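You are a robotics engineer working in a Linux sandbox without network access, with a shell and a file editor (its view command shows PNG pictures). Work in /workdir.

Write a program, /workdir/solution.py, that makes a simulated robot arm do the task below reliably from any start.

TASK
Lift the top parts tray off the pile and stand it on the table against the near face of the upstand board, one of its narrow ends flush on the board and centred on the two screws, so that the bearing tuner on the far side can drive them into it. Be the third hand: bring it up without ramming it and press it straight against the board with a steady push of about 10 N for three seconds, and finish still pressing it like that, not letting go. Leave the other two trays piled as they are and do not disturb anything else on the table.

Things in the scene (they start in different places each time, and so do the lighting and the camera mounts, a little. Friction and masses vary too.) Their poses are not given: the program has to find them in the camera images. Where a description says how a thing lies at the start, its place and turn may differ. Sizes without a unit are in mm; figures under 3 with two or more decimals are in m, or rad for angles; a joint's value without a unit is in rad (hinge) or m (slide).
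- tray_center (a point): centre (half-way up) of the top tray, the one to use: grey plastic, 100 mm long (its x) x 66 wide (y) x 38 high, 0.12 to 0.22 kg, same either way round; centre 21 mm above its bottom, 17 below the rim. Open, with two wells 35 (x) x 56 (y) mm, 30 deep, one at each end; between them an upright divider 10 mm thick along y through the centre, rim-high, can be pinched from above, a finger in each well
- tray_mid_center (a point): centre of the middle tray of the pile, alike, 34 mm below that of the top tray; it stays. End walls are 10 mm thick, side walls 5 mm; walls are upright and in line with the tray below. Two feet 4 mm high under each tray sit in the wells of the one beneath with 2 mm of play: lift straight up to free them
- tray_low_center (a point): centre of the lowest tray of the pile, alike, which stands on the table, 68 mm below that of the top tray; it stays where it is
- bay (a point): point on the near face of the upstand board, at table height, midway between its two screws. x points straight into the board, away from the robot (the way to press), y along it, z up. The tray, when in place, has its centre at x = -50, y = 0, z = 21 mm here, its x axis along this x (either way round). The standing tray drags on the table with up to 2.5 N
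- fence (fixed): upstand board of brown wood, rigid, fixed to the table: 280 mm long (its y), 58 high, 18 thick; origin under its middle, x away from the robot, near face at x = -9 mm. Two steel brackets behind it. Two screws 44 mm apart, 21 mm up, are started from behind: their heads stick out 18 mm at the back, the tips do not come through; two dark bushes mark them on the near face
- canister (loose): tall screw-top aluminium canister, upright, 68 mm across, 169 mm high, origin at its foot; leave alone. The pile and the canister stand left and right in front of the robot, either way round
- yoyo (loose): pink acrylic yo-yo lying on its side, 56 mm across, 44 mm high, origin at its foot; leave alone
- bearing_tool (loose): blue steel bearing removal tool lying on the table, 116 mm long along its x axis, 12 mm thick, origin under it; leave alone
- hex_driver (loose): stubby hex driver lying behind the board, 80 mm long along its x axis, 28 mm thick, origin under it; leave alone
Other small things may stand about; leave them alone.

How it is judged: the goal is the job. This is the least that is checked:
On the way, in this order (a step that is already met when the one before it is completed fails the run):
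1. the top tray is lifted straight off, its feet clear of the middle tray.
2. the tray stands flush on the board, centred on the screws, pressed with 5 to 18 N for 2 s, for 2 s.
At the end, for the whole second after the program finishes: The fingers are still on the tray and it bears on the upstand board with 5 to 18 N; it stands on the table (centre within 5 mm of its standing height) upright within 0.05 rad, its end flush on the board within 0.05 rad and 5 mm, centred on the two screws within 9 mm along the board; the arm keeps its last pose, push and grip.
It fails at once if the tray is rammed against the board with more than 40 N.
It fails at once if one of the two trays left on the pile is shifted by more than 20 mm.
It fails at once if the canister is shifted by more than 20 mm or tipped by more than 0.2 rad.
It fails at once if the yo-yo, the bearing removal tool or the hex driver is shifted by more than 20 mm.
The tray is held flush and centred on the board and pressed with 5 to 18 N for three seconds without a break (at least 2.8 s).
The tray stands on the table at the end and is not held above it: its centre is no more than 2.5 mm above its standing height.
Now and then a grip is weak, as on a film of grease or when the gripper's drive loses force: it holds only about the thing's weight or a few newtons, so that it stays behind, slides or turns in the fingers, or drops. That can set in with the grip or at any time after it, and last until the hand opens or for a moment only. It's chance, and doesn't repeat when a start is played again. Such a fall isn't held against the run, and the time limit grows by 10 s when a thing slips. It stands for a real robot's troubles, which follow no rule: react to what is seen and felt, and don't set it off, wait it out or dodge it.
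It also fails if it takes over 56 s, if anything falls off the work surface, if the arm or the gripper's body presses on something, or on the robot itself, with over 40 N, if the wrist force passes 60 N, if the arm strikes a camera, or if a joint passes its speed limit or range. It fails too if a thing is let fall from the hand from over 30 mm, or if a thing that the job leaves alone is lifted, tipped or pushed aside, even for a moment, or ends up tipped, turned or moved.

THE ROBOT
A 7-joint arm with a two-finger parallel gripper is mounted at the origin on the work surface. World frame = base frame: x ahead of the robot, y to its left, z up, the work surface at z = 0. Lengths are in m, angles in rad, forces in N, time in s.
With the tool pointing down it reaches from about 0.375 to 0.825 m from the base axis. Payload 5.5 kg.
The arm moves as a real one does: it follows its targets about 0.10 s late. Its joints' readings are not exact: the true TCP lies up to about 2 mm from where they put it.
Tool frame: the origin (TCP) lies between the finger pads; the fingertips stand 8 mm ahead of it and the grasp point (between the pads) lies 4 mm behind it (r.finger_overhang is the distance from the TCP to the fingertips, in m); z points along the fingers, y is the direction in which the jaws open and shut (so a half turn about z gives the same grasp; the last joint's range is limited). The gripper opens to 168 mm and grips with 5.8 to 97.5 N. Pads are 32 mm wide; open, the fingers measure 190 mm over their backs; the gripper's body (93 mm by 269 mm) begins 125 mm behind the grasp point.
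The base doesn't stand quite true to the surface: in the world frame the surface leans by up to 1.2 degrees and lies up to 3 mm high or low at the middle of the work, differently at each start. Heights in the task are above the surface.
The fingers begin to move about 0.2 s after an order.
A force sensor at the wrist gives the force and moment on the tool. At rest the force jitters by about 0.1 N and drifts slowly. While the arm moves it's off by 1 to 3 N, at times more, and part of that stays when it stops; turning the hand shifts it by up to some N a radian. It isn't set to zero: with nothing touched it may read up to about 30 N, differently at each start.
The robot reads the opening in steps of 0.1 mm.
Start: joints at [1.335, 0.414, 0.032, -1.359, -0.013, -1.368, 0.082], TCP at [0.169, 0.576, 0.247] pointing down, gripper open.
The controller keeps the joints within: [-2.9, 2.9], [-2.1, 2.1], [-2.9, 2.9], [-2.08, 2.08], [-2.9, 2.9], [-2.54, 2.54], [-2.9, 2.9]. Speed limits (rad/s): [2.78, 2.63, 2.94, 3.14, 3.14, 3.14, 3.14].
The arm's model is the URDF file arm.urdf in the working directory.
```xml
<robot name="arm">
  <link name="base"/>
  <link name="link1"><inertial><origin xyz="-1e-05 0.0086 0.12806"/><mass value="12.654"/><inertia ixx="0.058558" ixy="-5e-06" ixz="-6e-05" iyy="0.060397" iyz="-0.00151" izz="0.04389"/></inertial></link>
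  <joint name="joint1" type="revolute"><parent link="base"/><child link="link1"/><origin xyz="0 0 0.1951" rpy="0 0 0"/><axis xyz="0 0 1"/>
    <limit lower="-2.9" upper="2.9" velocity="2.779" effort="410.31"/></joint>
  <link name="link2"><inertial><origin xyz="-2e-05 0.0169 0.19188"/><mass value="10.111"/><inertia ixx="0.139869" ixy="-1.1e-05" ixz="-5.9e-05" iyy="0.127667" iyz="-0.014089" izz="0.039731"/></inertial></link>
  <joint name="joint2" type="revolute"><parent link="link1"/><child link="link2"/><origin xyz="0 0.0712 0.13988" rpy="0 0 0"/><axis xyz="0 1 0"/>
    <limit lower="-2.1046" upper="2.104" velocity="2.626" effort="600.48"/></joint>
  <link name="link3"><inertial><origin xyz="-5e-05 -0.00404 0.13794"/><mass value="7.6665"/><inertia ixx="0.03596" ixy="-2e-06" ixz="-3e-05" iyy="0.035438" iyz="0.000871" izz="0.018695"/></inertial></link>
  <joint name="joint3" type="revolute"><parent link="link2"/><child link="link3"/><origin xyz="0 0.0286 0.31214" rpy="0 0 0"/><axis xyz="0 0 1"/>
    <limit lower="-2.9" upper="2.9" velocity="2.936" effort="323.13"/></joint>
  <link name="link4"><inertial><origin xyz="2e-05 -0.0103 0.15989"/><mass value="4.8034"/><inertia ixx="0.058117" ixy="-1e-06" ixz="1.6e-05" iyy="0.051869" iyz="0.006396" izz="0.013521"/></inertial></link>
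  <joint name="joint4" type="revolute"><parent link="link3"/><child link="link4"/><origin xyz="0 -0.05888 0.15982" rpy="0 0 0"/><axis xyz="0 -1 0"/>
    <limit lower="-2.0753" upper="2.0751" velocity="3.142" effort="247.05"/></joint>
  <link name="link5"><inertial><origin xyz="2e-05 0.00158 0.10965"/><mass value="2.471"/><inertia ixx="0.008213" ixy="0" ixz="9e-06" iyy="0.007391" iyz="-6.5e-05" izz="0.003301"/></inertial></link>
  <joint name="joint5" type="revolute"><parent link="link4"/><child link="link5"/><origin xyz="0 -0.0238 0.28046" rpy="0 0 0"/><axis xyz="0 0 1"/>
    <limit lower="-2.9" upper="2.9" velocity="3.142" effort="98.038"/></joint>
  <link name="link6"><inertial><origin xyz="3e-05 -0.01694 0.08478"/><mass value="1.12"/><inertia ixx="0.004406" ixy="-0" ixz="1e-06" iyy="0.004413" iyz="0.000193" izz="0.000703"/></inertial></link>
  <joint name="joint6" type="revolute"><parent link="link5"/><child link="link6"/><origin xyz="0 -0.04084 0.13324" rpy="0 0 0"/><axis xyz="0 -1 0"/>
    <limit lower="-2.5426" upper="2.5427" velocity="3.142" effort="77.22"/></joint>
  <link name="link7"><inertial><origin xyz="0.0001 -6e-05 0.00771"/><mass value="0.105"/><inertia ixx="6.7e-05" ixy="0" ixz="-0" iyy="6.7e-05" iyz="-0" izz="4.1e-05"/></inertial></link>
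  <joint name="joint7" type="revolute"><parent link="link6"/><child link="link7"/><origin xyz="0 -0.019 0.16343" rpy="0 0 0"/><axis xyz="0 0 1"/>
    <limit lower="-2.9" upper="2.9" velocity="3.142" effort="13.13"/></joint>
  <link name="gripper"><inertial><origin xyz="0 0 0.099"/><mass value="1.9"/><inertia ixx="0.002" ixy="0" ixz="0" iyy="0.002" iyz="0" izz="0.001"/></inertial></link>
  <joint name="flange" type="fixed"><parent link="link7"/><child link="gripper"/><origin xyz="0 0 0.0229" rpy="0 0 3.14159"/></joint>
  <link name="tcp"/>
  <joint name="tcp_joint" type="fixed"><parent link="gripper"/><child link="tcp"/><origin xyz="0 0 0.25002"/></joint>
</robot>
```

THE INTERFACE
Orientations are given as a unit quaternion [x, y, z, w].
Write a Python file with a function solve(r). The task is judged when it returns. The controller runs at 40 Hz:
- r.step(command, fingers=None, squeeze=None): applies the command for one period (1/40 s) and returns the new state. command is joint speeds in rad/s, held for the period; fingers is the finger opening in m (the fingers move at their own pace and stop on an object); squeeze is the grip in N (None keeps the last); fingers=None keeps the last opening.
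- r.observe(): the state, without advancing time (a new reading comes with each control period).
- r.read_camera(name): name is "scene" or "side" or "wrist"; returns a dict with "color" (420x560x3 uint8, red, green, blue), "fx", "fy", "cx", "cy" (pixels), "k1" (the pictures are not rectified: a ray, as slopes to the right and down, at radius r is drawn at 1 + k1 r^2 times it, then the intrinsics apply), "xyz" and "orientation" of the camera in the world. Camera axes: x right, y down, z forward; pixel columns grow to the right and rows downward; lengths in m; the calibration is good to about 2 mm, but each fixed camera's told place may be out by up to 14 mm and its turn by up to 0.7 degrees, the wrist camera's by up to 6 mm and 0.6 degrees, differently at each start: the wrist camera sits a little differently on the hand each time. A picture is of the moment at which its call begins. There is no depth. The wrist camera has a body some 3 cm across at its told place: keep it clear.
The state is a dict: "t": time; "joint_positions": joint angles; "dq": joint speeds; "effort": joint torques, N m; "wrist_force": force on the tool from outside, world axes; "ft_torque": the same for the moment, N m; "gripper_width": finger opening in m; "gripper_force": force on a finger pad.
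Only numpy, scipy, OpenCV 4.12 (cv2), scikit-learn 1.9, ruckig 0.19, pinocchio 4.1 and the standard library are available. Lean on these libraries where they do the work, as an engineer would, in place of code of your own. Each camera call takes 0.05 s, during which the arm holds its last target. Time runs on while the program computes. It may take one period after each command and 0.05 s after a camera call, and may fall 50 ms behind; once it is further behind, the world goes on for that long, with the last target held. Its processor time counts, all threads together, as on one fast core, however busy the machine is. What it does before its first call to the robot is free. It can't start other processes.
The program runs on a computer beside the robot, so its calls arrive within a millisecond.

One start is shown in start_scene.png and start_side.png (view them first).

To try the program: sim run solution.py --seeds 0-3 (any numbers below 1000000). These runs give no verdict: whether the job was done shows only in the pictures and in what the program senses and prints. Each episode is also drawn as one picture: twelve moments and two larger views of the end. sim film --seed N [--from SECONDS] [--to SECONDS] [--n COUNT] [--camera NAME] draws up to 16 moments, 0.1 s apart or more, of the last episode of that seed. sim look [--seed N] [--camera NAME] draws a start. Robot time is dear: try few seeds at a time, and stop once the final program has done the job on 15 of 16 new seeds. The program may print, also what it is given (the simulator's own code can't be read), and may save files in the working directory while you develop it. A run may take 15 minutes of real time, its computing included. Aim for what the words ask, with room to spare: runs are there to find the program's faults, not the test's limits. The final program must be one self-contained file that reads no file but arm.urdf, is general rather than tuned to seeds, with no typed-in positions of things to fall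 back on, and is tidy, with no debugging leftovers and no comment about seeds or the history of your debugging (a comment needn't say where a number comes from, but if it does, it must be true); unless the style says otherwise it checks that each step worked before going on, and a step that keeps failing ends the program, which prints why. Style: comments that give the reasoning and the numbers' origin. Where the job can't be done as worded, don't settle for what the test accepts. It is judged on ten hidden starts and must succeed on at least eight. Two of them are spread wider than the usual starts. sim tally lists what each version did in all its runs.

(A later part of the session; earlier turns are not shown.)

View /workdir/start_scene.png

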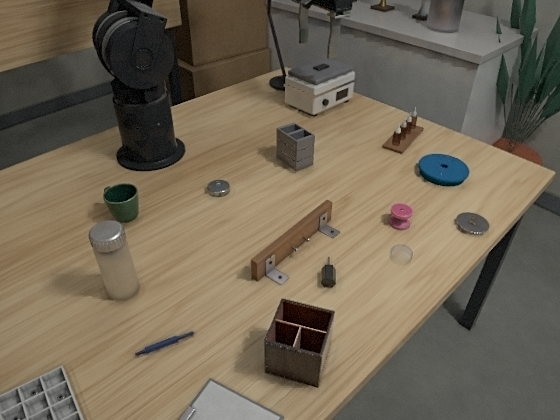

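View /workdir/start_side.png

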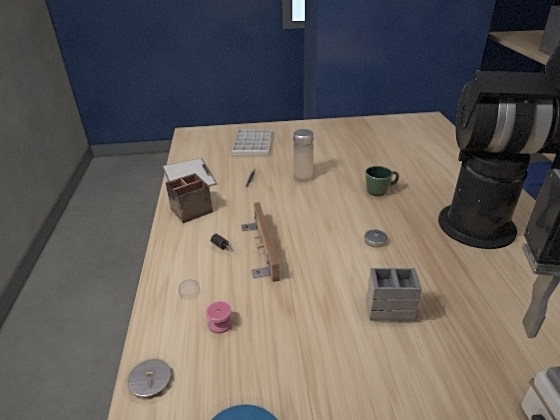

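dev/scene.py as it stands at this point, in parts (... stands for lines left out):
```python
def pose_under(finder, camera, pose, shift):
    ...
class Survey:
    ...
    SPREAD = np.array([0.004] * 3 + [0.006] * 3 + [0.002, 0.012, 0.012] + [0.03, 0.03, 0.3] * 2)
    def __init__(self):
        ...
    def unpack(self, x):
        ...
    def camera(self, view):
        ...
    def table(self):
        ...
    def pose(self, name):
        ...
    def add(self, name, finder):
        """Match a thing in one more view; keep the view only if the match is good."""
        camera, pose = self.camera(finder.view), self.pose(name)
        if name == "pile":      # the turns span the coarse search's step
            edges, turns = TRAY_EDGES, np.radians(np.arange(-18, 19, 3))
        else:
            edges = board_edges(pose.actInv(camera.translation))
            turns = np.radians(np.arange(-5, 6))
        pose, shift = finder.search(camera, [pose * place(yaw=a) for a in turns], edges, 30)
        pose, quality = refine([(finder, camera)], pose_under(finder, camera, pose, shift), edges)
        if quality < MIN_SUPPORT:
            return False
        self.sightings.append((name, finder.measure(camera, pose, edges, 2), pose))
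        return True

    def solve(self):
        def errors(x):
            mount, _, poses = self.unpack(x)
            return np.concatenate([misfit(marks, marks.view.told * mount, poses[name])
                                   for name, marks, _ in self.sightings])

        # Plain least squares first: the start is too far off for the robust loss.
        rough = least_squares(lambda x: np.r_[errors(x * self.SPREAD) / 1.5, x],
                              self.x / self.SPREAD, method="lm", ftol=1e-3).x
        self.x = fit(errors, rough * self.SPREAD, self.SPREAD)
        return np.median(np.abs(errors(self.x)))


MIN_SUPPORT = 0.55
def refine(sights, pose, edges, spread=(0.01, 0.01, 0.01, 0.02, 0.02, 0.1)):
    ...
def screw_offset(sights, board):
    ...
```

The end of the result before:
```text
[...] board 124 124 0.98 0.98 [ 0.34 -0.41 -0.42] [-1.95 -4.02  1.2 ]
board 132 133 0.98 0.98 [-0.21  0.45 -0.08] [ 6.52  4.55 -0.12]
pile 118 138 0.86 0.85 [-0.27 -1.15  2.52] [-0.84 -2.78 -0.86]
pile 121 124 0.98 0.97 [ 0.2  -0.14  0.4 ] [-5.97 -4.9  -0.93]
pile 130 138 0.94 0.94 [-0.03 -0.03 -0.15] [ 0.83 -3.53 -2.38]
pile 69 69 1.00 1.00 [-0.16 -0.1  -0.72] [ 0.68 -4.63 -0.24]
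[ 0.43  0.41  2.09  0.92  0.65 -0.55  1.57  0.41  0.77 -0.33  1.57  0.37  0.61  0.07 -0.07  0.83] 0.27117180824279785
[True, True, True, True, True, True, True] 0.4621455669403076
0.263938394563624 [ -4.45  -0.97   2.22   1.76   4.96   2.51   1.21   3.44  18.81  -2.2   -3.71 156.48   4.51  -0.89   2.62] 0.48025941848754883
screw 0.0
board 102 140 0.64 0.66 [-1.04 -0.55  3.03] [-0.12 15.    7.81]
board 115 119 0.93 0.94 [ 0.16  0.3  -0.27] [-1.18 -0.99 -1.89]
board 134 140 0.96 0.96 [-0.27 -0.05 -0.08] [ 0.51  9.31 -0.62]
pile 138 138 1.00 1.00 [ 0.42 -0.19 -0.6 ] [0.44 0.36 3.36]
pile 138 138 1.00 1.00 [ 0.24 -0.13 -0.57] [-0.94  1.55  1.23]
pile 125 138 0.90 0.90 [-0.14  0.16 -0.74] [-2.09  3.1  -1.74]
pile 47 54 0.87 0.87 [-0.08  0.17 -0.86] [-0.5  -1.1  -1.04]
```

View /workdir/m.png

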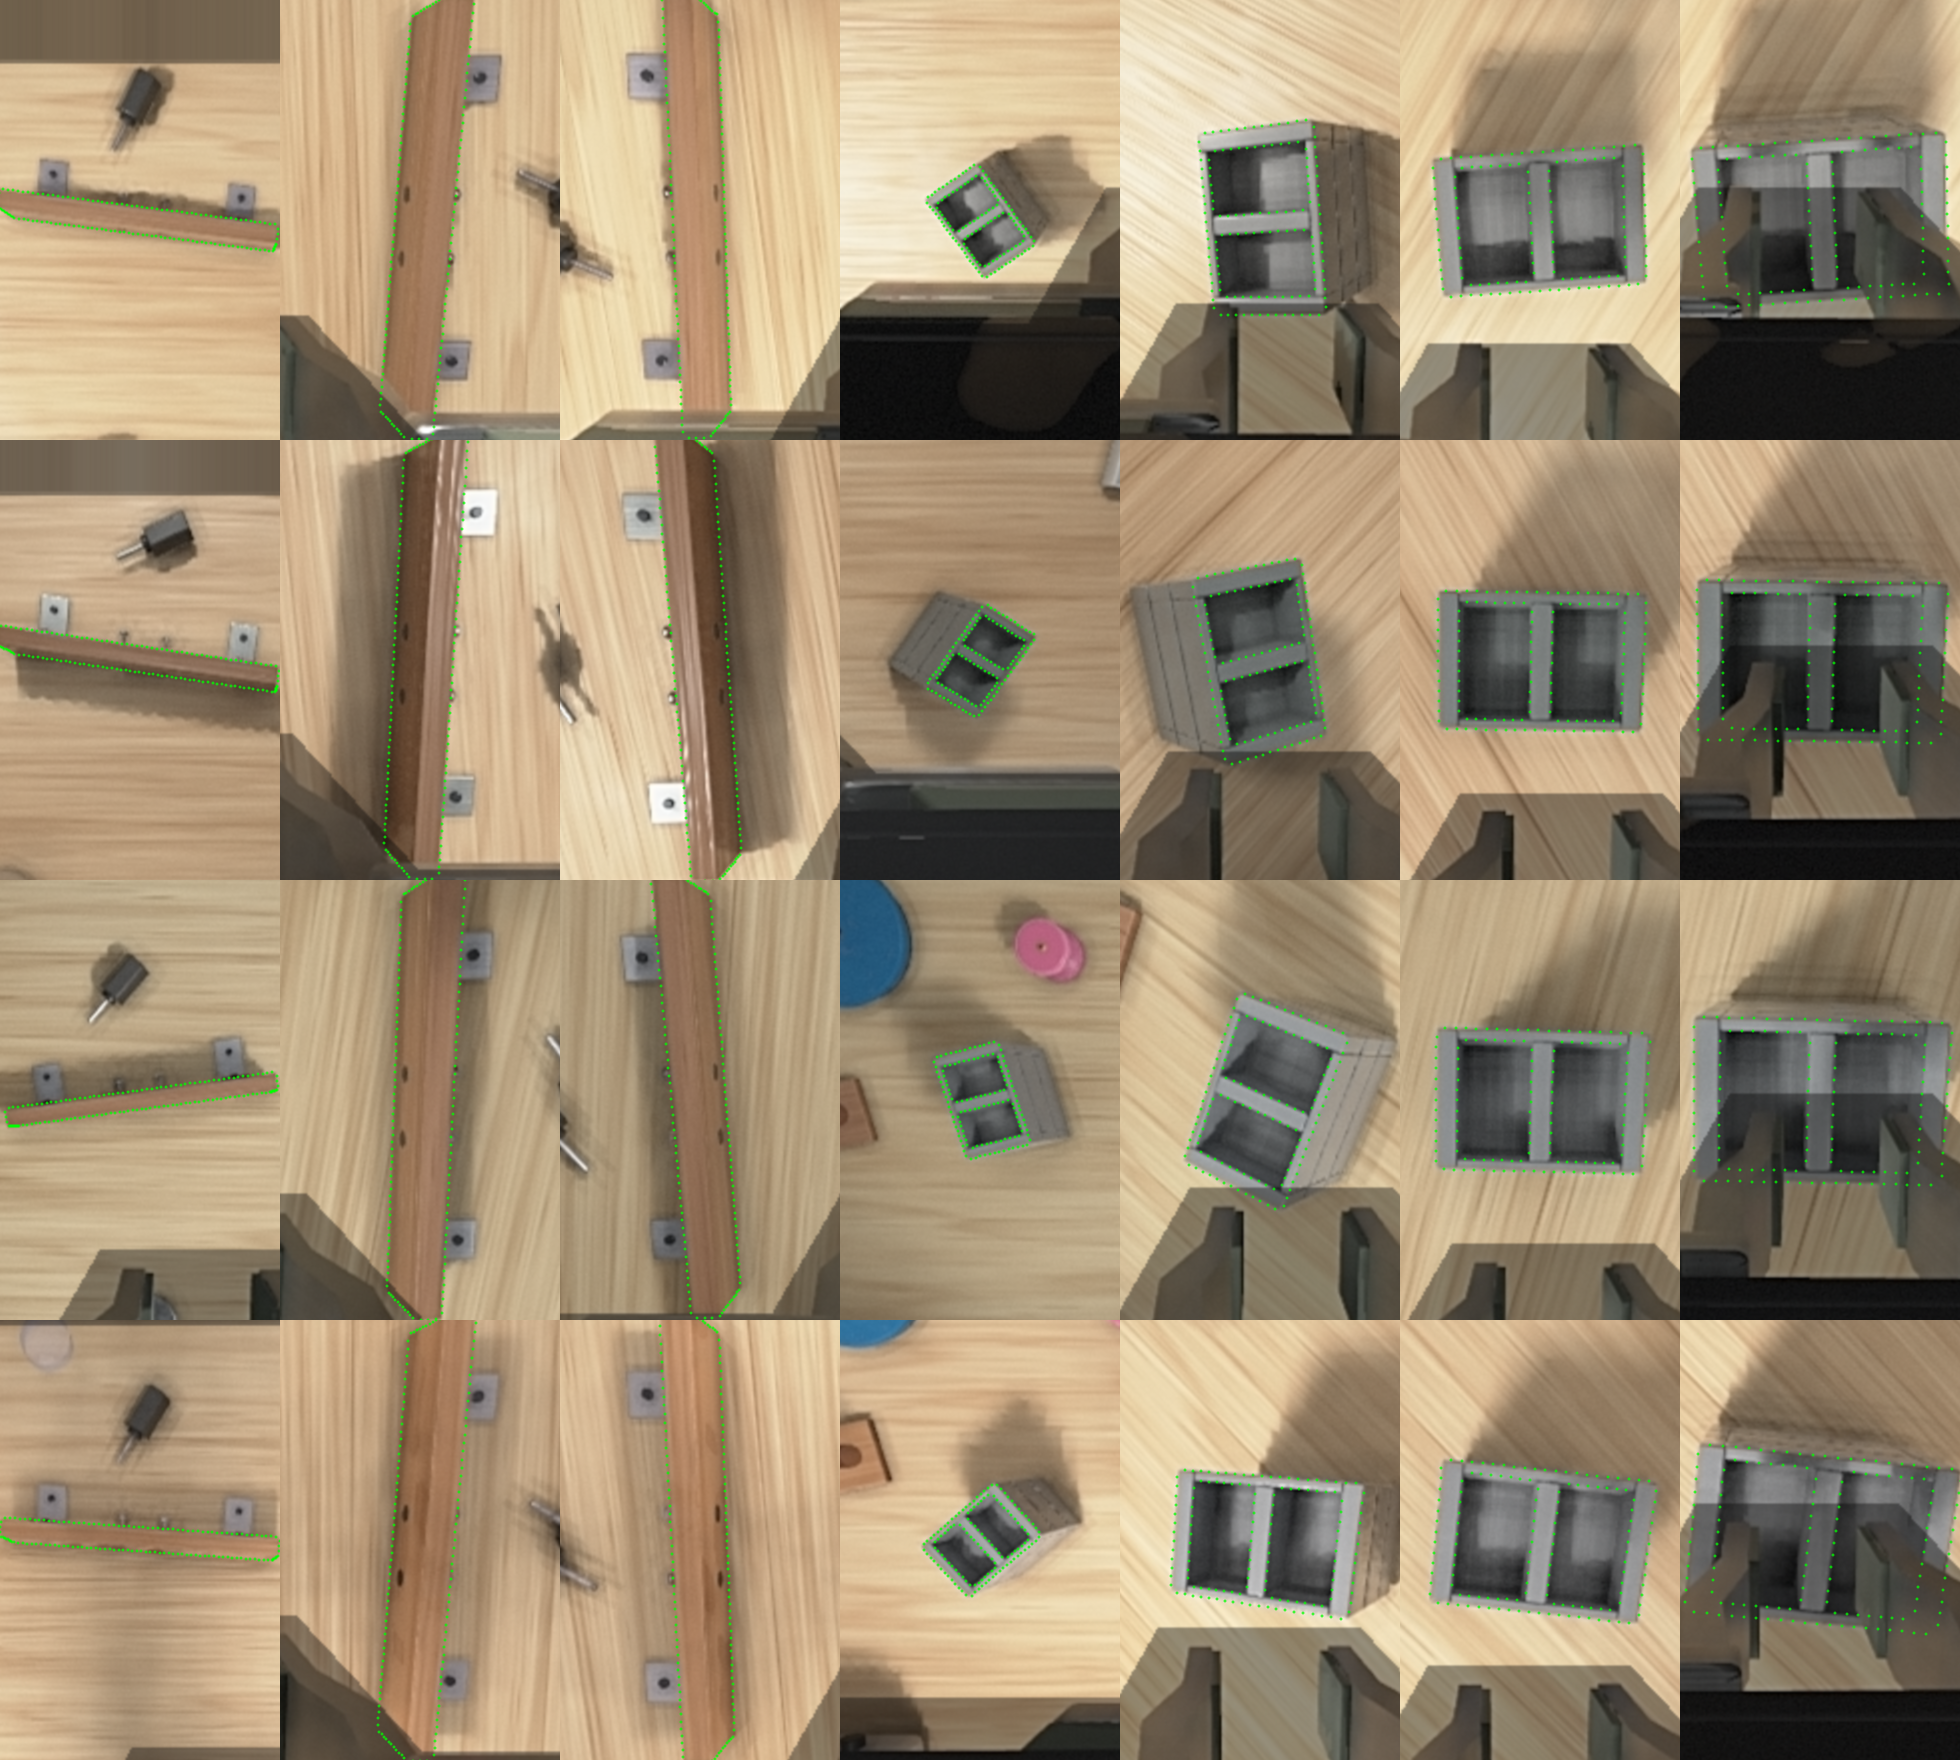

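```bash
cd /workdir; cat > dev/motion.py <<'E'


# ---------------------------------------------------------------- the arm

DT = 1 / 40
JOINT_RANGE = np.array([2.9, 2.1, 2.9, 2.08, 2.9, 2.54, 2.9]) - 0.02    # the controller's, less a margin
JOINT_SPEED = np.array([1.3, 1.3, 1.3, 1.5, 1.8, 1.8, 2.3])             # at most 3/4 of the limits
JOINT_ACCEL = np.array([2.5, 2.5, 2.5, 3.0, 5.0, 5.0, 7.0])


def smooth_path(start, goal, speed, accel):
    """Jerk-limited straight path between two vectors, one point per control period."""
    request, path = ruckig.InputParameter(len(start)), ruckig.Trajectory(len(start))
    request.current_position, request.target_position = list(start), list(goal)
    request.max_velocity, request.max_acceleration = list(speed), list(accel)
    request.max_jerk = [8 * a for a in accel]
    request.synchronization = ruckig.Synchronization.Phase
    ruckig.Ruckig(len(start)).calculate(request, path)
    times = np.arange(DT, path.duration + DT, DT)
    return [np.array(path.at_time(min(t, path.duration))[0]) for t in times]


class Arm:
    def __init__(self, robot):
        self.robot = robot
        self.model = pin.buildModelFromUrdf("arm.urdf")
        self.data = self.model.createData()
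        self.frame = self.model.getFrameId("tcp")
        self.state = robot.observe()
        self.q = np.array(self.state["joint_positions"])    # the target, which the arm trails
        self.opening, self.squeeze = None, None

    @property
    def width(self):
        return self.state["gripper_width"]

    @property
    def force(self):
        return np.array(self.state["wrist_force"])

    @property
    def pose(self):
        return self.forward(self.q)

    def forward(self, q):
        pin.framesForwardKinematics(self.model, self.data, q)
        return self.data.oMf[self.frame].copy()

    def inverse(self, pose, q=None):
        """Joints for a tool pose, near `q`, or None. Joint 3 is held at zero: elbow straight up."""
        if q is None:
            bearing = np.arctan2(pose.translation[1], pose.translation[0])
            q = np.array([bearing, 0.4, 0, -1.4, 0, -1.35, wrap(bearing - heading(pose))])
        for _ in range(30):
            now = self.forward(q)
            error = np.r_[pose.translation - now.translation,
                          pin.log3(pose.rotation @ now.rotation.T)]
            if np.abs(error).max() < 1e-6:
                return q if np.all(np.abs(q) < JOINT_RANGE) else None
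            jacobian = pin.computeFrameJacobian(self.model, self.data, q, self.frame,
                                                pin.LOCAL_WORLD_ALIGNED)
            move = np.insert(np.linalg.lstsq(np.delete(jacobian, 2, 1), error, 1e-3)[0], 2, 0)
            q = q + move * min(1, 0.3 / np.abs(move).max())
        return None

    def step(self, q):
        speed = np.clip((q - self.q) / DT, -1.1 * JOINT_SPEED, 1.1 * JOINT_SPEED)
        self.state = self.robot.step(speed, fingers=self.opening, squeeze=self.squeeze)
        self.q = self.q + speed * DT

    def step_by(self, offset):
        """Shift the tool by a small world vector in one period."""
        q = self.inverse(place(*offset) * self.pose, self.q)
        if q is None:
            raise Failure("the arm is at the end of its reach")
        self.step(q)

    def hold(self, seconds):
        """Stand still; return the mean wrist force of the latter half."""
        forces = []
        for _ in range(round(seconds / DT)):
            self.step(self.q)
            forces.append(self.force)
        return np.mean(forces[len(forces) // 2:], axis=0)

    def settle(self):
        """Let the arm catch up (0.1 s late), then take its readings as the base for the next move.

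        Commands are speeds, so this removes the standing error between target and joints.
        """
        self.hold(0.25)
        self.q = np.array(self.state["joint_positions"])

    def nearest(self, poses):
        """Of the poses that can be reached, the joints of the one that is reached soonest."""
        options = [q for q in map(self.inverse, poses) if q is not None]
        return min(options, key=lambda q: np.max(np.abs(q - self.q) / JOINT_SPEED), default=None)

    def travel(self, poses):
        """Move in joint space, high over the table, to the nearest of `poses`.

        Close to the base the elbow folds too far for a low pose, so higher ones are tried too.
        """
        for lift in (0, 0.04, 0.08, 0.12):
            goal = self.nearest([place(z=lift) * pose for pose in poses])
            if goal is not None:
                for q in smooth_path(self.q, goal, JOINT_SPEED, JOINT_ACCEL):
                    self.step(q)
                return self.settle()
        raise Failure("a viewpoint is out of reach")

    def plan_line(self, goal, speed):
        """Joint path of a straight move, or None if it leaves the joints' range."""
        start, q = self.pose, self.q
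        way, turn = goal.translation - start.translation, pin.log3(goal.rotation @ start.rotation.T)
        # Share of the move per second; the hand turns at up to 1.3 rad/s.
        rate = 1 / max(np.linalg.norm(way) / speed, np.linalg.norm(turn) / 1.3, 0.05)
        path = []
        for (s,) in smooth_path([0.0], [1.0], [rate], [3 * rate]):
            q = self.inverse(pin.SE3(pin.exp3(s * turn) @ start.rotation,
                                     start.translation + s * way), q)
            if q is None:
                return None
            path.append(q)
        return path

    def follow(self, path, watch=None):
        """Run a planned move, calling `watch` each period; it raises Retry to break off."""
        if path is None:
            raise Failure("a move is out of reach")
        for q in path:
            self.step(q)
            if watch:
                watch()
        self.settle()

    def line(self, goal, speed, watch=None):
        self.follow(self.plan_line(goal, speed), watch)

    def look(self):
        return EdgeFinder(View(self.robot.read_camera("wrist"), self.width))


# ---------------------------------------------------------------- the job

OPENING = 0.030         # 11 mm fingers then have 10 mm to the divider and 14 mm to the end walls
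SQUEEZE = 40.0          # four times the push, so that the push does not force the jaws apart
GRIP_DEPTH = 0.014      # TCP below the rim: the fingertips stay 8 mm above the wells' floor
SAFE_HEIGHT = CANISTER_HEIGHT + 0.045       # TCP height at which the hand clears everything
CLEARANCE = 0.018       # between the carried tray's feet and the trays left on the pile
STAND_OFF = 0.015       # between the tray and the board while the tray comes down
PUSH = 11.0             # at the wrist: 10 N for the board and about half the 2.5 N of drag
PUSH_TIME = 3.5         # the three seconds asked for, with some to spare
ATTEMPTS = 4


def grips(tray, depth=GRIP_DEPTH):
    """The two tool poses, half a turn apart, that pinch a tray's divider."""
    return [tray * place(z=-depth, yaw=yaw) * DOWN for yaw in (np.pi / 2, -np.pi / 2)]


def over(tray):
    """Tool poses from which the camera, 69 mm ahead of the fingers, sees the whole rim."""
    x, y, z = tray.translation
    level = place(x, y, max(z + 0.10, SAFE_HEIGHT), heading(tray))
    return [pose * place(-0.05) for pose in grips(level, 0)]


def tilt(pose):
    return np.arccos(np.clip(pose.rotation[2, 2], -1, 1))


class Job:
    def __init__(self, robot):
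        self.arm = Arm(robot)
        self.survey = Survey()
        self.bay = None         # on the board's near face, at table height, between the screws
        self.in_hand = None     # the tray's pose in the tool frame, while it is held

    def say(self, text):
        print(f"{self.arm.state['t']:5.1f} s  {text}")

    def run(self):
        self.arm.opening = OPENING
        tray = self.survey_table()
        for attempt in range(1, ATTEMPTS + 1):
            try:
                self.take(tray)
                self.lift()
                self.carry()
                self.set_down()
                self.press()
                return
            except Retry as trouble:
                self.say(trouble)
                if attempt == ATTEMPTS:
                    raise Failure(f"{ATTEMPTS} attempts failed") from None
                tray = self.find_again(self.let_go(tray))

    # ---- finding things

    def overview(self):
        """All three cameras' views, with the hand high over the middle of the work area."""
        self.arm.travel([place(0.48, 0, 0.56) * DOWN])
        finder = self.arm.look()
        fixed = [View(self.arm.robot.read_camera(name)) for name in ("scene", "side")]
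        return finder, [finder.view] + fixed

    def survey_table(self):
        """Measure the board and the pile; return the top tray's pose."""
        arm, survey = self.arm, self.survey
        finder, views = self.overview()
        grey, brown = zip(*(view.colour_masks() for view in views))
        boards = find_boxes(views, brown, 0.75 * BOARD_HEIGHT, BOARD_HALF,
                            np.radians(np.arange(-60, 61, 4)), 1)
        piles = find_boxes(views, grey, PILE_HEIGHT, TRAY_HALF, np.radians(np.arange(0, 180, 15)), 3)

        # Two views of the board's near face, with the hand half a turn apart.
        x, y, yaw, _ = boards[0]
        survey.guess["board"] = board = place(x, y, 0, yaw)
        board_views = []
        for side in np.array([1, -1]) * (1 if piles[0][1] < y else -1):
            arm.travel([board * place(-0.16, -0.05 * side, 0.28, side * np.pi / 2) * DOWN])
            finder = arm.look()
            if survey.add("board", finder):
                board_views.append(finder.view)
        if not board_views:
            raise Failure("the board was not found")

        # Two views of the pile. The slanted one shows the mount's error along the fingers.
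        for x, y, yaw, _ in piles:
            survey.guess["pile"] = pile = place(x, y, PILE_HEIGHT, yaw)
            bearing = np.arctan2(y, x)
            slant = place(x, y, PILE_HEIGHT, bearing) * nudge([0, 0, 0, np.copysign(0.45, y), 0, 0])
            arm.travel([slant * place(yaw=yaw - bearing + turn) * place(-0.06, 0, 0.14) * DOWN
                        for turn in (np.pi / 2, -np.pi / 2)])
            if survey.add("pile", arm.look()):
                survey.solve()
            arm.travel(over(survey.pose("pile")))
            if survey.add("pile", arm.look()):
                break
            survey.forget("pile")
        else:
            raise Failure("the pile of trays was not found")
        error = survey.solve()
        if error > 1:
            raise Failure(f"the views disagree by {error:.1f} px")

        board = survey.pose("board")
        screws = screw_offset([(view, survey.camera(view)) for view in board_views], board)
        if screws is None:
            self.say("the bushes do not show: aiming at the middle of the board")
        self.bay = board * place(-BOARD_HALF[0], screws or 0.0)
        self.say(f"pile at {survey.pose('pile').translation.round(3)}, "
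                 f"bay at {self.bay.translation.round(3)}, views agree to {error:.2f} px")
        return survey.pose("pile")

    def match_tray(self, finder, guesses, radius, spread):
        """The tray's pose in one view, starting from the best of `guesses`; None if it is not there."""
        camera = self.survey.camera(finder.view)
        pose, shift = finder.search(camera, guesses, TRAY_EDGES, radius)
        pose, quality = refine([(finder, camera)], pose_under(finder, camera, pose, shift),
                               TRAY_EDGES, spread)
        return pose if quality >= MIN_SUPPORT else None

    def held_tray(self):
        """Look at the tray between the fingers; return its pose in the tool frame.

        The pads leave it free only to slide in their plane and to turn about the jaws' axis.
        """
        finder = self.arm.look()
        tool = self.arm.forward(np.array(self.arm.state["joint_positions"]))
        expected = tool * self.in_hand
        spread = (0.002, 0.01, 0.01, 0.1, 0.005, 0.01)
        slid = [expected * nudge([0, 0, -drop, turn, 0, 0])
                for drop in np.arange(-0.006, 0.025, 0.006) for turn in np.arange(-0.6, 0.61, 0.15)]
        for guesses, radius in (([expected], 3), (slid, 20)):
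            pose = self.match_tray(finder, guesses, radius, spread)
            if pose is not None:
                return tool.inverse() * pose
        raise Retry("the tray does not show between the fingers")

    def check_grip(self, slide=0.003, turn=0.03):
        """Update the tray's pose in the hand; give the attempt up if it has slipped."""
        self.feel_grip()
        before, self.in_hand = self.in_hand, self.held_tray()
        change = before.inverse() * self.in_hand
        moved, turned = np.linalg.norm(change.translation), np.linalg.norm(pin.log3(change.rotation))
        self.say(f"DBG inhand {change.translation*1000} {pin.log3(change.rotation)*1000}")
        if moved > slide or turned > turn:
            raise Retry(f"the tray slipped by {1000 * moved:.0f} mm and {turned:.2f} rad")

    def holding(self):
        return abs(self.arm.width - DIVIDER) < 0.003

    def feel_grip(self):
        if not self.holding():
            raise Retry(f"the grip is lost: the fingers are {1000 * self.arm.width:.1f} mm apart")

    def guard(self, limit, gripping=True):
        """A watch that breaks a move off when the wrist force changes by `limit` N."""
        rest = self.arm.force

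        def watch():
            if gripping:
                self.feel_grip()
            if np.linalg.norm(self.arm.force - rest) > limit:
                raise Retry("the hand ran into something")
        return watch

    # ---- the steps

    def take(self, tray):
        arm = self.arm
        goal = arm.nearest(grips(tray))
        if goal is None:
            raise Failure("the tray is out of reach")
        grip = arm.forward(goal)
        arm.line(grip * place(z=-0.04), 0.25)
        self.in_hand = grip.inverse() * tray
        arm.line(grip, 0.06, self.guard(8, gripping=False))
        arm.opening, arm.squeeze = 0.0, SQUEEZE
        arm.hold(0.6)
        self.feel_grip()
        self.check_grip(0.006, 0.1)
        self.say("tray gripped")

    def tray_pose(self):
        return self.arm.pose * self.in_hand

    def height(self, tray):
        """How far a tray's bottom is above the table."""
        return self.survey.table.actInv(tray.translation)[2] - TRAY_HEIGHT

    def lift(self):
        """Straight up, until the feet are above the rest of the pile and so above the board too."""
        rise = max(PILE_HEIGHT - PILE_STEP + CLEARANCE - self.height(self.tray_pose()), 0.01)
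        up = self.survey.table.rotation[:, 2]
        self.arm.line(place(*rise * up) * self.arm.pose, 0.03 + rise, self.guard(12))
        self.check_grip()
        self.say("tray lifted")

    def tool_at_bay(self, gap, height):
        """The tool pose, with the least turn from the present one, for the tray before the screws."""
        poses = [self.bay * place(-TRAY_HALF[0] - gap, 0, TRAY_HEIGHT + height, yaw)
                 * self.in_hand.inverse() for yaw in (0, np.pi)]
        return sorted(poses, key=lambda pose: abs(wrap(heading(pose) - heading(self.arm.pose))))

    def carry(self):
        arm = self.arm
        for goal in self.tool_at_bay(STAND_OFF, self.height(self.tray_pose())):
            path = arm.plan_line(goal, 0.3)
            if path is not None:
                break
        arm.follow(path, self.guard(15))
        # Stop high enough for a tray that has slid to the fingertips to clear the table.
        arm.line(self.tool_at_bay(STAND_OFF, 0.028)[0], 0.15, self.guard(10))
        self.check_grip()

    def touch_down(self, reach):
        """Creep down until something bears the tray; return the force at rest before that."""
        arm = self.arm
        rest, up = arm.hold(0.3), self.survey.table.rotation[:, 2]
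        for _ in range(int(reach / (CREEP * DT))):
            arm.step_by(-CREEP * DT * up)
            if (arm.force - rest) @ up > 1.5:
                return rest
        return None

    def set_down(self):
        self.arm.line(self.tool_at_bay(STAND_OFF / 3, 0.004)[0], 0.06, self.guard(8))
        self.rest = self.touch_down(0.010)
        if self.rest is None:
            raise Retry("the table was not felt under the tray")
        self.say(f"tray on the table DBG {self.height(self.tray_pose())*1000:.2f}")

    def press(self):
        arm = self.arm
        ahead, _, up = self.bay.rotation.T
        steady, checked = 0.0, False
        deadline = arm.state["t"] + 12
        while steady < PUSH_TIME:
            self.feel_grip()
            force = arm.force - self.rest
            push, load = -force @ ahead, force @ up
            speed = np.clip(GAIN * (PUSH - push), -CREEP, CREEP)
            sink = np.clip(GAIN * (2.0 - load), -CREEP, CREEP) if push < 5 else 0.0
            arm.step_by(DT * (speed * ahead - sink * up))
            steady = steady + DT if abs(push - PUSH) < 2.5 else 0.0
            if steady > 0.5 and not checked:
                checked = True
                self.check_grip()
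                rel = self.bay.inverse() * self.tray_pose()
                self.say(f"DBG rel {rel.translation*1000} {pin.rpy.matrixToRpy(rel.rotation)}")
            if arm.state["t"] > deadline:
                raise Retry("no steady push was reached")
        arm.hold(2 * DT)
        self.say(f"pressing with {push:.1f} N")

    def let_go(self, tray):
        raise Failure("DBG")

    def find_again(self, tray):
        pass


CREEP = 0.004
GAIN = 0.0003


def solve(r):
    job = Job(r)
    try:
        job.run()
    except Failure as reason:
        job.arm.hold(DT)
        job.say(f"stopped: {reason}")
E
python3 - <<'E'
s=open('/workdir/dev/scene.py').read()
s=s.replace("self.sightings.append((name, finder.measure(camera, pose, edges, 2), pose))","self.sightings.append((name, finder.measure(camera, pose, edges, 2)))").replace("for name, marks, _ in","for name, marks in")
s=s.replace("    def solve(self):",'''    def forget(self, name):
        self.sightings = [sighting for sighting in self.sightings if sighting[0] != name]
        self.x[:] = 0

    def solve(self):''')
open('/workdir/solution.py','w').write(open('/workdir/dev/vision.py').read()+s+open('/workdir/dev/motion.py').read())
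E
cat > dev/rec.py <<'E'

import pickle as _p, os as _os
np.set_printoptions(precision=3,suppress=True,linewidth=200)
_solve=solve
class _Rec:
    def __init__(s,r): s.r=r; s.log=[]; s.shots=[]; s.finger_overhang=r.finger_overhang
    def observe(s): return s.r.observe()
    def step(s,c,fingers=None,squeeze=None):
        st=s.r.step(c,fingers=fingers,squeeze=squeeze)
        s.log.append(np.r_[st['t'],st['joint_positions'],st['wrist_force'],st['ft_torque'],st['gripper_width'],st['gripper_force'],c]); return st
    def read_camera(s,n):
        st=s.r.observe(); c=s.r.read_camera(n); s.shots.append(dict(c,name=n,t=st['t'],q=st['joint_positions'],w=st['gripper_width'])); return c
def solve(r):
    R=_Rec(r); f=r.observe()['wrist_force']; tag='%06d'%(abs(hash(tuple(np.round(R.read_camera('scene')['xyz'],4))))%1000000)
    try: _solve(R)
    finally:
        for n in ('wrist','scene','side'): R.read_camera(n)
        _p.dump((np.array(R.log),R.shots),open(f'data/run_{tag}.pkl','wb')); print('tag',tag)
E
cat solution.py dev/rec.py > dev/run.py; sim run dev/run.py --seeds 0-1
```

```text
seed 0: ran (25.19 s, 0.27 s of it while the program computed)
  peaks (forces smoothed over 0.04 s; joint_speed as a share of its limit): {'wrist_N': 13.42, 'joint_speed': 0.73}
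  printed:
      8.3 s  pile at [ 0.545 -0.162  0.107], bay at [ 0.679 -0.074  0.001], views agree to 0.26 px
     11.4 s  DBG inhand [ 1.015 -0.344 -1.979] [ 0.225 -0.014  2.958]
     11.4 s  tray gripped
     12.6 s  DBG inhand [ 0.016 -0.029 -0.126] [-2.313 -0.12   0.21 ]
     12.6 s  tray lifted
     14.9 s  DBG inhand [-0.196  0.15   0.337] [10.858 -0.14   0.879]
     17.7 s  tray on the table DBG -0.98
     20.6 s  DBG inhand [ 0.16  -0.135 -0.31 ] [-0.475  0.06  -0.17 ]
     20.6 s  DBG rel [-49.372   0.036  38.293] [-0.     0.    -3.141]
     23.7 s  pressing with 11.0 N
    tag 244774
seed 1: ran (26.92 s, 0.24 s of it while the program computed)
  peaks (forces smoothed over 0.04 s; joint_speed as a share of its limit): {'wrist_N': 14.24, 'joint_speed': 0.73}
  printed:
      8.5 s  pile at [ 0.462 -0.347  0.108], bay at [ 0.688  0.145 -0.002], views agree to 0.25 px
     11.6 s  DBG inhand [ 0.198  0.932 -1.329] [0.546 0.04  0.934]
     11.6 s  tray gripped
     12.8 s  DBG inhand [ 0.008 -0.085 -0.252] [-13.448   0.117  -0.266]
     12.8 s  tray lifted
     16.4 s  DBG inhand [ 0.261 -0.17   0.61 ] [-13.667   0.059   1.224]
     19.0 s  tray on the table DBG -0.25
     22.3 s  DBG inhand [-0.285  0.17  -0.651] [ 3.673 -0.102  1.201]
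     22.3 s  DBG rel [-48.287   0.494  38.471] [ 0.004 -0.     0.002]
     25.5 s  pressing with 11.1 N
    tag 682276
seed 0 drawn, picture: /workdir/pics/film_12_0.png
seed 1 drawn, picture: /workdir/pics/film_12_1.png
2 run
```

View /workdir/pics/film_12_0.png

```bash
cd /workdir; cat > dev/trace.py <<'E'
import sys,pickle,numpy as np,pinocchio as pin
np.set_printoptions(precision=2,suppress=True,linewidth=200)
m=pin.buildModelFromUrdf('arm.urdf'); d=m.createData(); f=m.getFrameId('tcp')
L,S=pickle.load(open(f'data/run_{sys.argv[1]}.pkl','rb')); a,b,k=float(sys.argv[2]),float(sys.argv[3]),int(sys.argv[4])
L=L[(L[:,0]>=a)&(L[:,0]<=b)][::k]
for l in L:
    pin.framesForwardKinematics(m,d,l[1:8]); print('%.2f'%l[0],d.oMf[f].translation*1000,l[8:11]-L[0,8:11],l[11:14]-L[0,11:14],'w %.1f g %.1f'%(l[14]*1000,l[15]))
E
python3 dev/trace.py 244774 9.4 13 3; python3 dev/trace.py 244774 15.8 21.5 3
```

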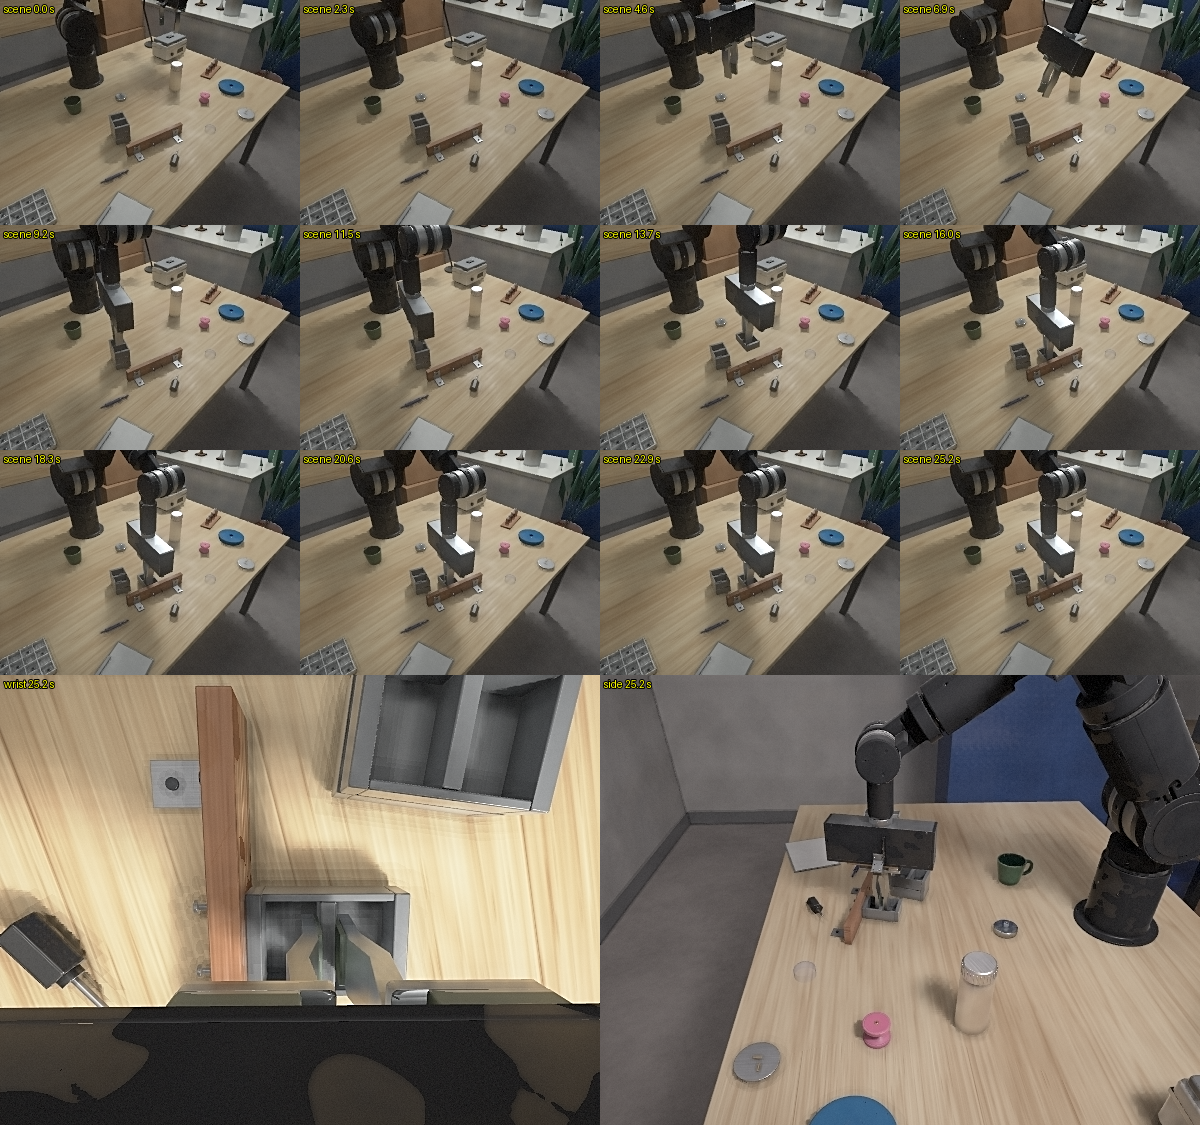

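```text
9.42 [ 544.46 -161.8   130.64] [0. 0. 0.] [0. 0. 0.] w 30.0 g 0.0
9.49 [ 544.46 -161.76  130.62] [-0.12 -0.14  0.04] [-0.    0.01 -0.  ] w 30.0 g 0.0
9.57 [ 544.52 -161.8   130.63] [-0.1  -0.09  0.28] [-0.    0.02  0.  ] w 30.0 g 0.0
9.64 [ 544.96 -161.88  130.63] [ 0.54 -0.69  0.45] [-0.02  0.   -0.01] w 30.0 g 0.0
9.72 [ 545.46 -162.    130.21] [-0.42 -0.52 -0.12] [-0.02  0.01  0.  ] w 30.0 g 0.0
9.79 [ 545.79 -162.07  129.08] [-0.47 -0.02  0.57] [-0.01  0.02  0.  ] w 30.0 g 0.0
9.87 [ 545.98 -162.12  126.58] [-0.46 -0.22  0.37] [-0.    0.02  0.  ] w 30.0 g 0.0
9.94 [ 545.82 -162.1   122.29] [-0.32  0.41 -0.26] [-0.    0.02 -0.  ] w 30.0 g 0.0
10.02 [ 545.45 -162.02  117.03] [-0.83  0.67 -0.98] [-0.    0.04 -0.  ] w 30.0 g 0.0
10.09 [ 545.1  -161.88  111.68] [0.34 0.18 0.13] [0.02 0.01 0.  ] w 30.0 g 0.0
10.17 [ 545.02 -161.81  106.74] [-0.52  0.74 -0.56] [-0.01  0.01  0.  ] w 30.0 g 0.0
10.24 [ 545.06 -161.83  102.33] [-0.96  0.65  0.26] [-0.    0.01  0.01] w 30.0 g 0.0
10.32 [ 545.07 -161.82   98.65] [-0.23 -0.74 -0.32] [-0.01  0.01 -0.  ] w 30.0 g 0.0
10.39 [ 545.07 -161.83   95.94] [-0.17  0.26 -1.  ] [0.   0.02 0.  ] w 30.0 g 0.0
10.47 [ 545.19 -161.87   94.36] [ 0.38  0.49 -0.5 ] [0.01 0.02 0.01] w 30.0 g 0.0
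10.54 [ 545.33 -161.89   93.77] [ 0.04  0.04 -0.27] [0.   0.03 0.  ] w 30.0 g 0.0
10.62 [ 545.49 -161.94   93.74] [-0.11 -0.    0.14] [-0.01  0.02  0.01] w 30.0 g 0.0
10.69 [ 545.53 -161.95   93.74] [-0.13  0.11  0.15] [0.   0.02 0.  ] w 30.0 g 0.0
10.77 [ 545.55 -161.96   93.76] [-0.17  0.15  0.23] [-0.    0.02  0.01] w 30.0 g 0.0
10.84 [ 545.55 -161.94   93.75] [0.   0.06 0.01] [0.   0.02 0.01] w 30.0 g 0.0
10.92 [ 545.55 -161.97   93.77] [-0.05  0.03  0.06] [0.   0.02 0.01] w 30.0 g 0.0
10.99 [ 545.55 -161.95   93.74] [-0.28  0.22 -0.12] [-0.    0.02  0.  ] w 30.0 g 0.0
11.07 [ 545.56 -161.96   93.75] [-0.09  0.16 -0.08] [-0.    0.02  0.01] w 21.2 g 0.0
11.14 [ 545.58 -161.96   93.76] [-2.01  0.14  1.79] [ 0.07  0.3  -0.01] w 9.9 g 40.0
11.22 [ 545.58 -161.97   93.76] [-0.22 -0.11  2.28] [-0.07  0.03  0.01] w 9.9 g 40.0
11.29 [ 545.61 -161.96   93.76] [-0.1  -0.32  2.38] [-0.07  0.03  0.  ] w 9.9 g 40.0
11.37 [ 545.61 -161.96   93.75] [-0.23 -0.25  2.62] [-0.07  0.02  0.  ] w 9.9 g 40.0
11.49 [ 545.6  -161.98   93.77] [-0.14 -0.29  2.71] [-0.07  0.03 -0.  ] w 9.9 g 40.0
11.57 [ 545.59 -161.96   93.76] [-0.   -0.2   2.59] [-0.07  0.03 -0.  ] w 9.9 g 40.0
11.64 [ 545.59 -161.97   93.75] [-0.28 -0.4   2.68] [-0.07  0.02  0.  ] w 9.9 g 40.0
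11.72 [ 545.59 -161.96   93.75] [-0.17 -0.24  2.43] [-0.07  0.03  0.  ] w 9.9 g 40.0
11.79 [ 544.65 -161.74   94.04] [ 0.37 -0.53 -2.78] [-0.03 -0.06  0.01] w 9.9 g 40.0
11.87 [ 542.99 -161.36   96.12] [-1.28 -0.38 -3.38] [-0.02 -0.   -0.  ] w 9.9 g 40.0
11.94 [ 543.47 -161.46  100.5 ] [ 0.58 -0.21 -2.68] [-0.    0.03 -0.  ] w 9.9 g 40.0
12.02 [ 544.77 -161.75  105.78] [-0.12 -1.08 -2.71] [-0.02  0.   -0.  ] w 9.9 g 40.0
12.09 [ 545.67 -161.91  110.49] [ 0.67  0.1  -1.69] [-0.  0.  0.] w 9.9 g 40.0
12.17 [ 546.   -162.    113.96] [-0.15 -0.3  -2.37] [0.   0.02 0.  ] w 9.9 g 40.0
12.24 [ 546.   -162.    116.04] [-0.11  0.29 -1.81] [0.01 0.03 0.  ] w 9.9 g 40.0
12.32 [ 545.87 -161.95  116.96] [-0.19  0.3  -1.99] [0.01 0.03 0.  ] w 9.9 g 40.0
12.39 [ 545.7  -161.91  117.12] [-0.37  0.24 -1.91] [0.01 0.03 0.01] w 9.9 g 40.0
12.47 [ 545.57 -161.89  117.11] [-0.44  0.42 -1.99] [0.01 0.04 0.01] w 9.9 g 40.0
12.54 [ 545.54 -161.88  117.14] [-0.23  0.09 -2.11] [0.01 0.02 0.  ] w 9.9 g 40.0
12.67 [ 545.5  -161.87  117.12] [-0.46  0.01 -2.06] [0.01 0.02 0.  ] w 9.9 g 40.0
12.74 [ 545.56 -161.88  117.18] [-0.33  0.08 -1.97] [0.01 0.05 0.  ] w 9.9 g 40.0
12.82 [ 546.12 -161.74  117.58] [-0.84 -0.85 -2.77] [-0.09  0.09  0.  ] w 9.9 g 40.0
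12.89 [ 548.51 -159.44  118.85] [-1.94 -2.34 -2.21] [-0.22  0.19 -0.  ] w 9.9 g 40.0
12.97 [ 554.   -152.7   119.93] [-0.68 -2.62 -0.28] [-0.26  0.19  0.  ] w 9.9 g 40.0
15.82 [625.77 -60.94  31.57] [0. 0. 0.] [0. 0. 0.] w 9.9 g 40.0
15.89 [626.38 -60.87  31.18] [-0.05  0.14  0.12] [ 0.01  0.01 -0.  ] w 9.9 g 40.0
15.97 [626.72 -60.82  31.3 ] [-0.05  0.52  0.36] [0.02 0.01 0.01] w 9.9 g 40.0
16.04 [626.82 -60.78  31.31] [-0.16  0.12  0.37] [ 0.02  0.02 -0.  ] w 9.9 g 40.0
16.12 [626.81 -60.77  31.32] [-0.17  0.42  0.31] [0.02 0.02 0.01] w 9.9 g 40.0
16.19 [626.88 -60.75  31.34] [0.08 0.46 0.24] [0.02 0.02 0.  ] w 9.9 g 40.0
16.27 [626.89 -60.73  31.34] [-0.21  0.07  0.55] [0.01 0.02 0.  ] w 9.9 g 40.0
16.34 [626.91 -60.74  31.36] [-0.19  0.25  0.29] [0.02 0.02 0.01] w 9.9 g 40.0
16.42 [626.93 -60.74  31.38] [-0.25  0.05  0.45] [0.02 0.02 0.01] w 9.9 g 40.0
16.49 [626.94 -60.74  31.38] [-0.24  0.23  0.45] [0.02 0.02 0.01] w 9.9 g 40.0
16.57 [626.94 -60.73  31.36] [-0.3   0.57  0.51] [0.02 0.05 0.01] w 9.9 g 40.0
16.64 [627.34 -60.75  31.35] [-0.38  0.58  0.43] [0.02 0.03 0.01] w 9.9 g 40.0
16.72 [627.58 -60.75  31.38] [-0.46  0.79  0.4 ] [0.03 0.03 0.  ] w 9.9 g 40.0
16.79 [627.82 -60.76  31.36] [-0.35  0.12 -0.21] [0.02 0.03 0.01] w 9.9 g 40.0
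16.87 [628.07 -60.76  31.37] [-0.03  0.26  0.2 ] [0.01 0.03 0.  ] w 9.9 g 40.0
16.94 [628.29 -60.8   31.33] [-0.18 -0.12  0.32] [ 0.    0.02 -0.  ] w 9.9 g 40.0
17.02 [628.43 -60.75  31.04] [-0.01 -0.    0.49] [-0.    0.03  0.01] w 9.9 g 40.0
17.09 [628.39 -60.81  30.54] [0.07 0.04 1.02] [0.01 0.02 0.01] w 9.9 g 40.0
17.17 [628.4  -60.8   30.04] [-0.14  0.07  0.72] [0.   0.03 0.01] w 9.9 g 40.0
17.24 [628.46 -60.77  29.62] [ 0.   -0.03  0.5 ] [-0.    0.02 -0.  ] w 9.9 g 40.0
17.32 [628.55 -60.79  29.29] [ 0.01 -0.16  0.24] [0.   0.03 0.01] w 9.9 g 40.0
17.39 [628.39 -60.79  28.89] [ 0.39 -0.43  0.43] [-0.01  0.    0.  ] w 9.9 g 40.0
17.47 [627.92 -60.8   28.39] [-0.02 -0.71  0.11] [-0.02  0.03 -0.  ] w 9.9 g 40.0
17.54 [627.55 -60.76  27.9 ] [-0.12 -0.27 -0.01] [-0.01  0.04 -0.  ] w 9.9 g 40.0
17.62 [627.37 -60.77  27.51] [-0.17 -0.11 -0.29] [-0.    0.04 -0.  ] w 9.9 g 40.0
17.69 [627.31 -60.75  27.16] [-0.46 -0.19 -0.17] [-0.01  0.03 -0.  ] w 9.9 g 40.0
17.77 [627.29 -60.65  26.94] [-1.23  1.89 11.13] [0.34 0.27 0.  ] w 9.9 g 40.0
17.84 [627.28 -60.64  26.96] [-1.1   2.16 11.35] [ 0.36  0.28 -0.  ] w 9.9 g 40.0
17.92 [627.28 -60.68  26.96] [-1.17  2.03 11.47] [0.36 0.29 0.01] w 9.9 g 40.0
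17.99 [627.29 -60.66  26.95] [-1.02  2.1  11.45] [ 0.37  0.29 -0.  ] w 9.9 g 40.0
18.07 [627.25 -60.64  26.92] [-1.15  2.22 11.61] [0.37 0.28 0.  ] w 9.9 g 40.0
18.14 [627.28 -60.65  26.94] [-1.06  1.87 11.66] [0.36 0.28 0.01] w 9.9 g 40.0
18.22 [627.26 -60.66  26.91] [-1.17  2.84 15.5 ] [ 0.58  0.3  -0.  ] w 9.9 g 40.0
18.29 [627.39 -60.67  26.94] [-4.27  1.61 14.04] [ 0.18  1.24 -0.05] w 9.9 g 40.0
18.37 [627.59 -60.7   26.96] [-3.87 -0.42 11.21] [-0.25  1.08 -0.06] w 9.9 g 40.0
18.44 [627.82 -60.7   26.96] [-2.39 -0.26  6.74] [-0.2   0.68 -0.04] w 9.9 g 40.0
18.52 [628.21 -60.72  27.02] [-1.45 -0.36  3.41] [-0.09  0.39 -0.02] w 9.9 g 40.0
18.59 [628.6  -60.69  27.23] [-0.3   0.1   0.74] [0.01 0.02 0.  ] w 9.9 g 40.0
18.67 [629.04 -60.72  27.52] [-0.31 -0.01  0.11] [0.01 0.03 0.  ] w 9.9 g 40.0
18.74 [629.48 -60.72  27.76] [-0.32 -0.11  0.46] [0.   0.02 0.  ] w 9.9 g 40.0
18.82 [629.82 -60.74  27.91] [-0.26  0.62  0.31] [0.01 0.02 0.  ] w 9.9 g 40.0
18.89 [630.1  -60.9   28.02] [0.27 0.05 0.43] [0.   0.01 0.  ] w 9.9 g 40.0
18.97 [630.33 -61.13  28.08] [-0.06  0.04  0.12] [-0.01  0.01  0.  ] w 9.9 g 40.0
19.04 [630.56 -61.32  28.11] [-0.02 -0.37  0.17] [-0.01  0.01  0.01] w 9.9 g 40.0
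19.12 [630.6  -61.41  28.08] [-1.    0.45  0.72] [ 0.13  0.33 -0.01] w 9.9 g 40.0
19.19 [630.58 -61.47  27.97] [-2.37  0.88  0.89] [0.21 0.59 0.  ] w 9.9 g 40.0
19.27 [630.58 -61.48  27.89] [-3.56  1.23  1.14] [0.3  0.91 0.01] w 9.9 g 40.0
19.34 [630.56 -61.52  27.82] [-4.94  1.56  1.25] [0.38 1.26 0.  ] w 9.9 g 40.0
19.42 [630.59 -61.51  27.77] [-5.77  1.7   1.89] [0.47 1.47 0.01] w 9.9 g 40.0
19.49 [630.57 -61.53  27.71] [-5.93  1.75  1.84] [0.51 1.57 0.01] w 9.9 g 40.0
19.57 [630.57 -61.54  27.69] [-6.38  2.05  2.18] [0.55 1.66 0.01] w 9.9 g 40.0
19.64 [630.54 -61.53  27.65] [-6.87  2.73  2.27] [0.6  1.75 0.01] w 9.9 g 40.0
19.72 [630.56 -61.61  27.64] [-7.27  2.59  2.53] [0.64 1.83 0.03] w 9.9 g 40.0
19.79 [630.55 -61.59  27.61] [-7.58  2.83  2.37] [0.66 1.91 0.02] w 9.9 g 40.0
19.87 [630.57 -61.58  27.61] [-7.71  2.42  2.39] [0.68 1.97 0.  ] w 9.9 g 40.0
19.94 [630.57 -61.6   27.59] [-7.96  2.97  2.46] [0.71 2.03 0.01] w 9.9 g 40.0
20.02 [630.54 -61.61  27.56] [-8.17  3.07  2.43] [0.73 2.09 0.02] w 9.9 g 40.0
20.09 [630.55 -61.6   27.53] [-8.35  3.12  2.63] [0.75 2.14 0.01] w 9.9 g 40.0
20.17 [630.56 -61.62  27.55] [-8.67  3.21  2.83] [0.77 2.19 0.01] w 9.9 g 40.0
20.24 [630.53 -61.62  27.51] [-8.81  3.28  2.89] [0.78 2.23 0.02] w 9.9 g 40.0
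20.32 [630.55 -61.62  27.5 ] [-8.87  3.24  3.05] [0.82 2.27 0.01] w 9.9 g 40.0
20.39 [630.57 -61.64  27.52] [-9.12  3.33  3.24] [0.85 2.32 0.02] w 9.9 g 40.0
20.47 [630.56 -61.63  27.53] [-9.3   3.18  2.92] [0.83 2.36 0.03] w 9.9 g 40.0
20.54 [630.54 -61.63  27.5 ] [-9.29  3.32  3.09] [0.85 2.37 0.03] w 9.9 g 40.0
20.62 [630.54 -61.64  27.48] [-9.4   3.67  3.13] [0.9  2.4  0.03] w 9.9 g 40.0
20.74 [630.55 -61.67  27.49] [-9.69  3.58  3.08] [0.9  2.43 0.03] w 9.9 g 40.0
20.82 [630.54 -61.64  27.47] [-9.54  3.65  3.26] [0.9  2.47 0.02] w 9.9 g 40.0
20.89 [630.53 -61.66  27.47] [-9.81  3.42  3.3 ] [0.9  2.49 0.03] w 9.9 g 40.0
20.97 [630.52 -61.66  27.45] [-9.78  3.42  3.08] [0.86 2.51 0.03] w 9.9 g 40.0
21.04 [630.54 -61.63  27.46] [-10.03   3.46   3.45] [0.86 2.54 0.02] w 9.9 g 40.0
21.12 [630.55 -61.62  27.45] [-10.17   3.74   3.19] [0.86 2.55 0.02] w 9.9 g 40.0
21.19 [630.54 -61.64  27.46] [-9.87  3.19  3.18] [0.81 2.56 0.01] w 9.9 g 40.0
21.27 [630.52 -61.66  27.45] [-10.12   3.44   3.49] [ 0.8   2.57 -0.  ] w 9.9 g 40.0
21.34 [630.55 -61.63  27.45] [-10.24   3.21   3.52] [0.8 2.6 0. ] w 9.9 g 40.0
21.42 [630.56 -61.65  27.46] [-10.47   3.43   3.55] [0.8  2.61 0.  ] w 9.9 g 40.0
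21.49 [630.57 -61.63  27.45] [-10.48   3.44   3.69] [0.81 2.62 0.01] w 9.9 g 40.0
```

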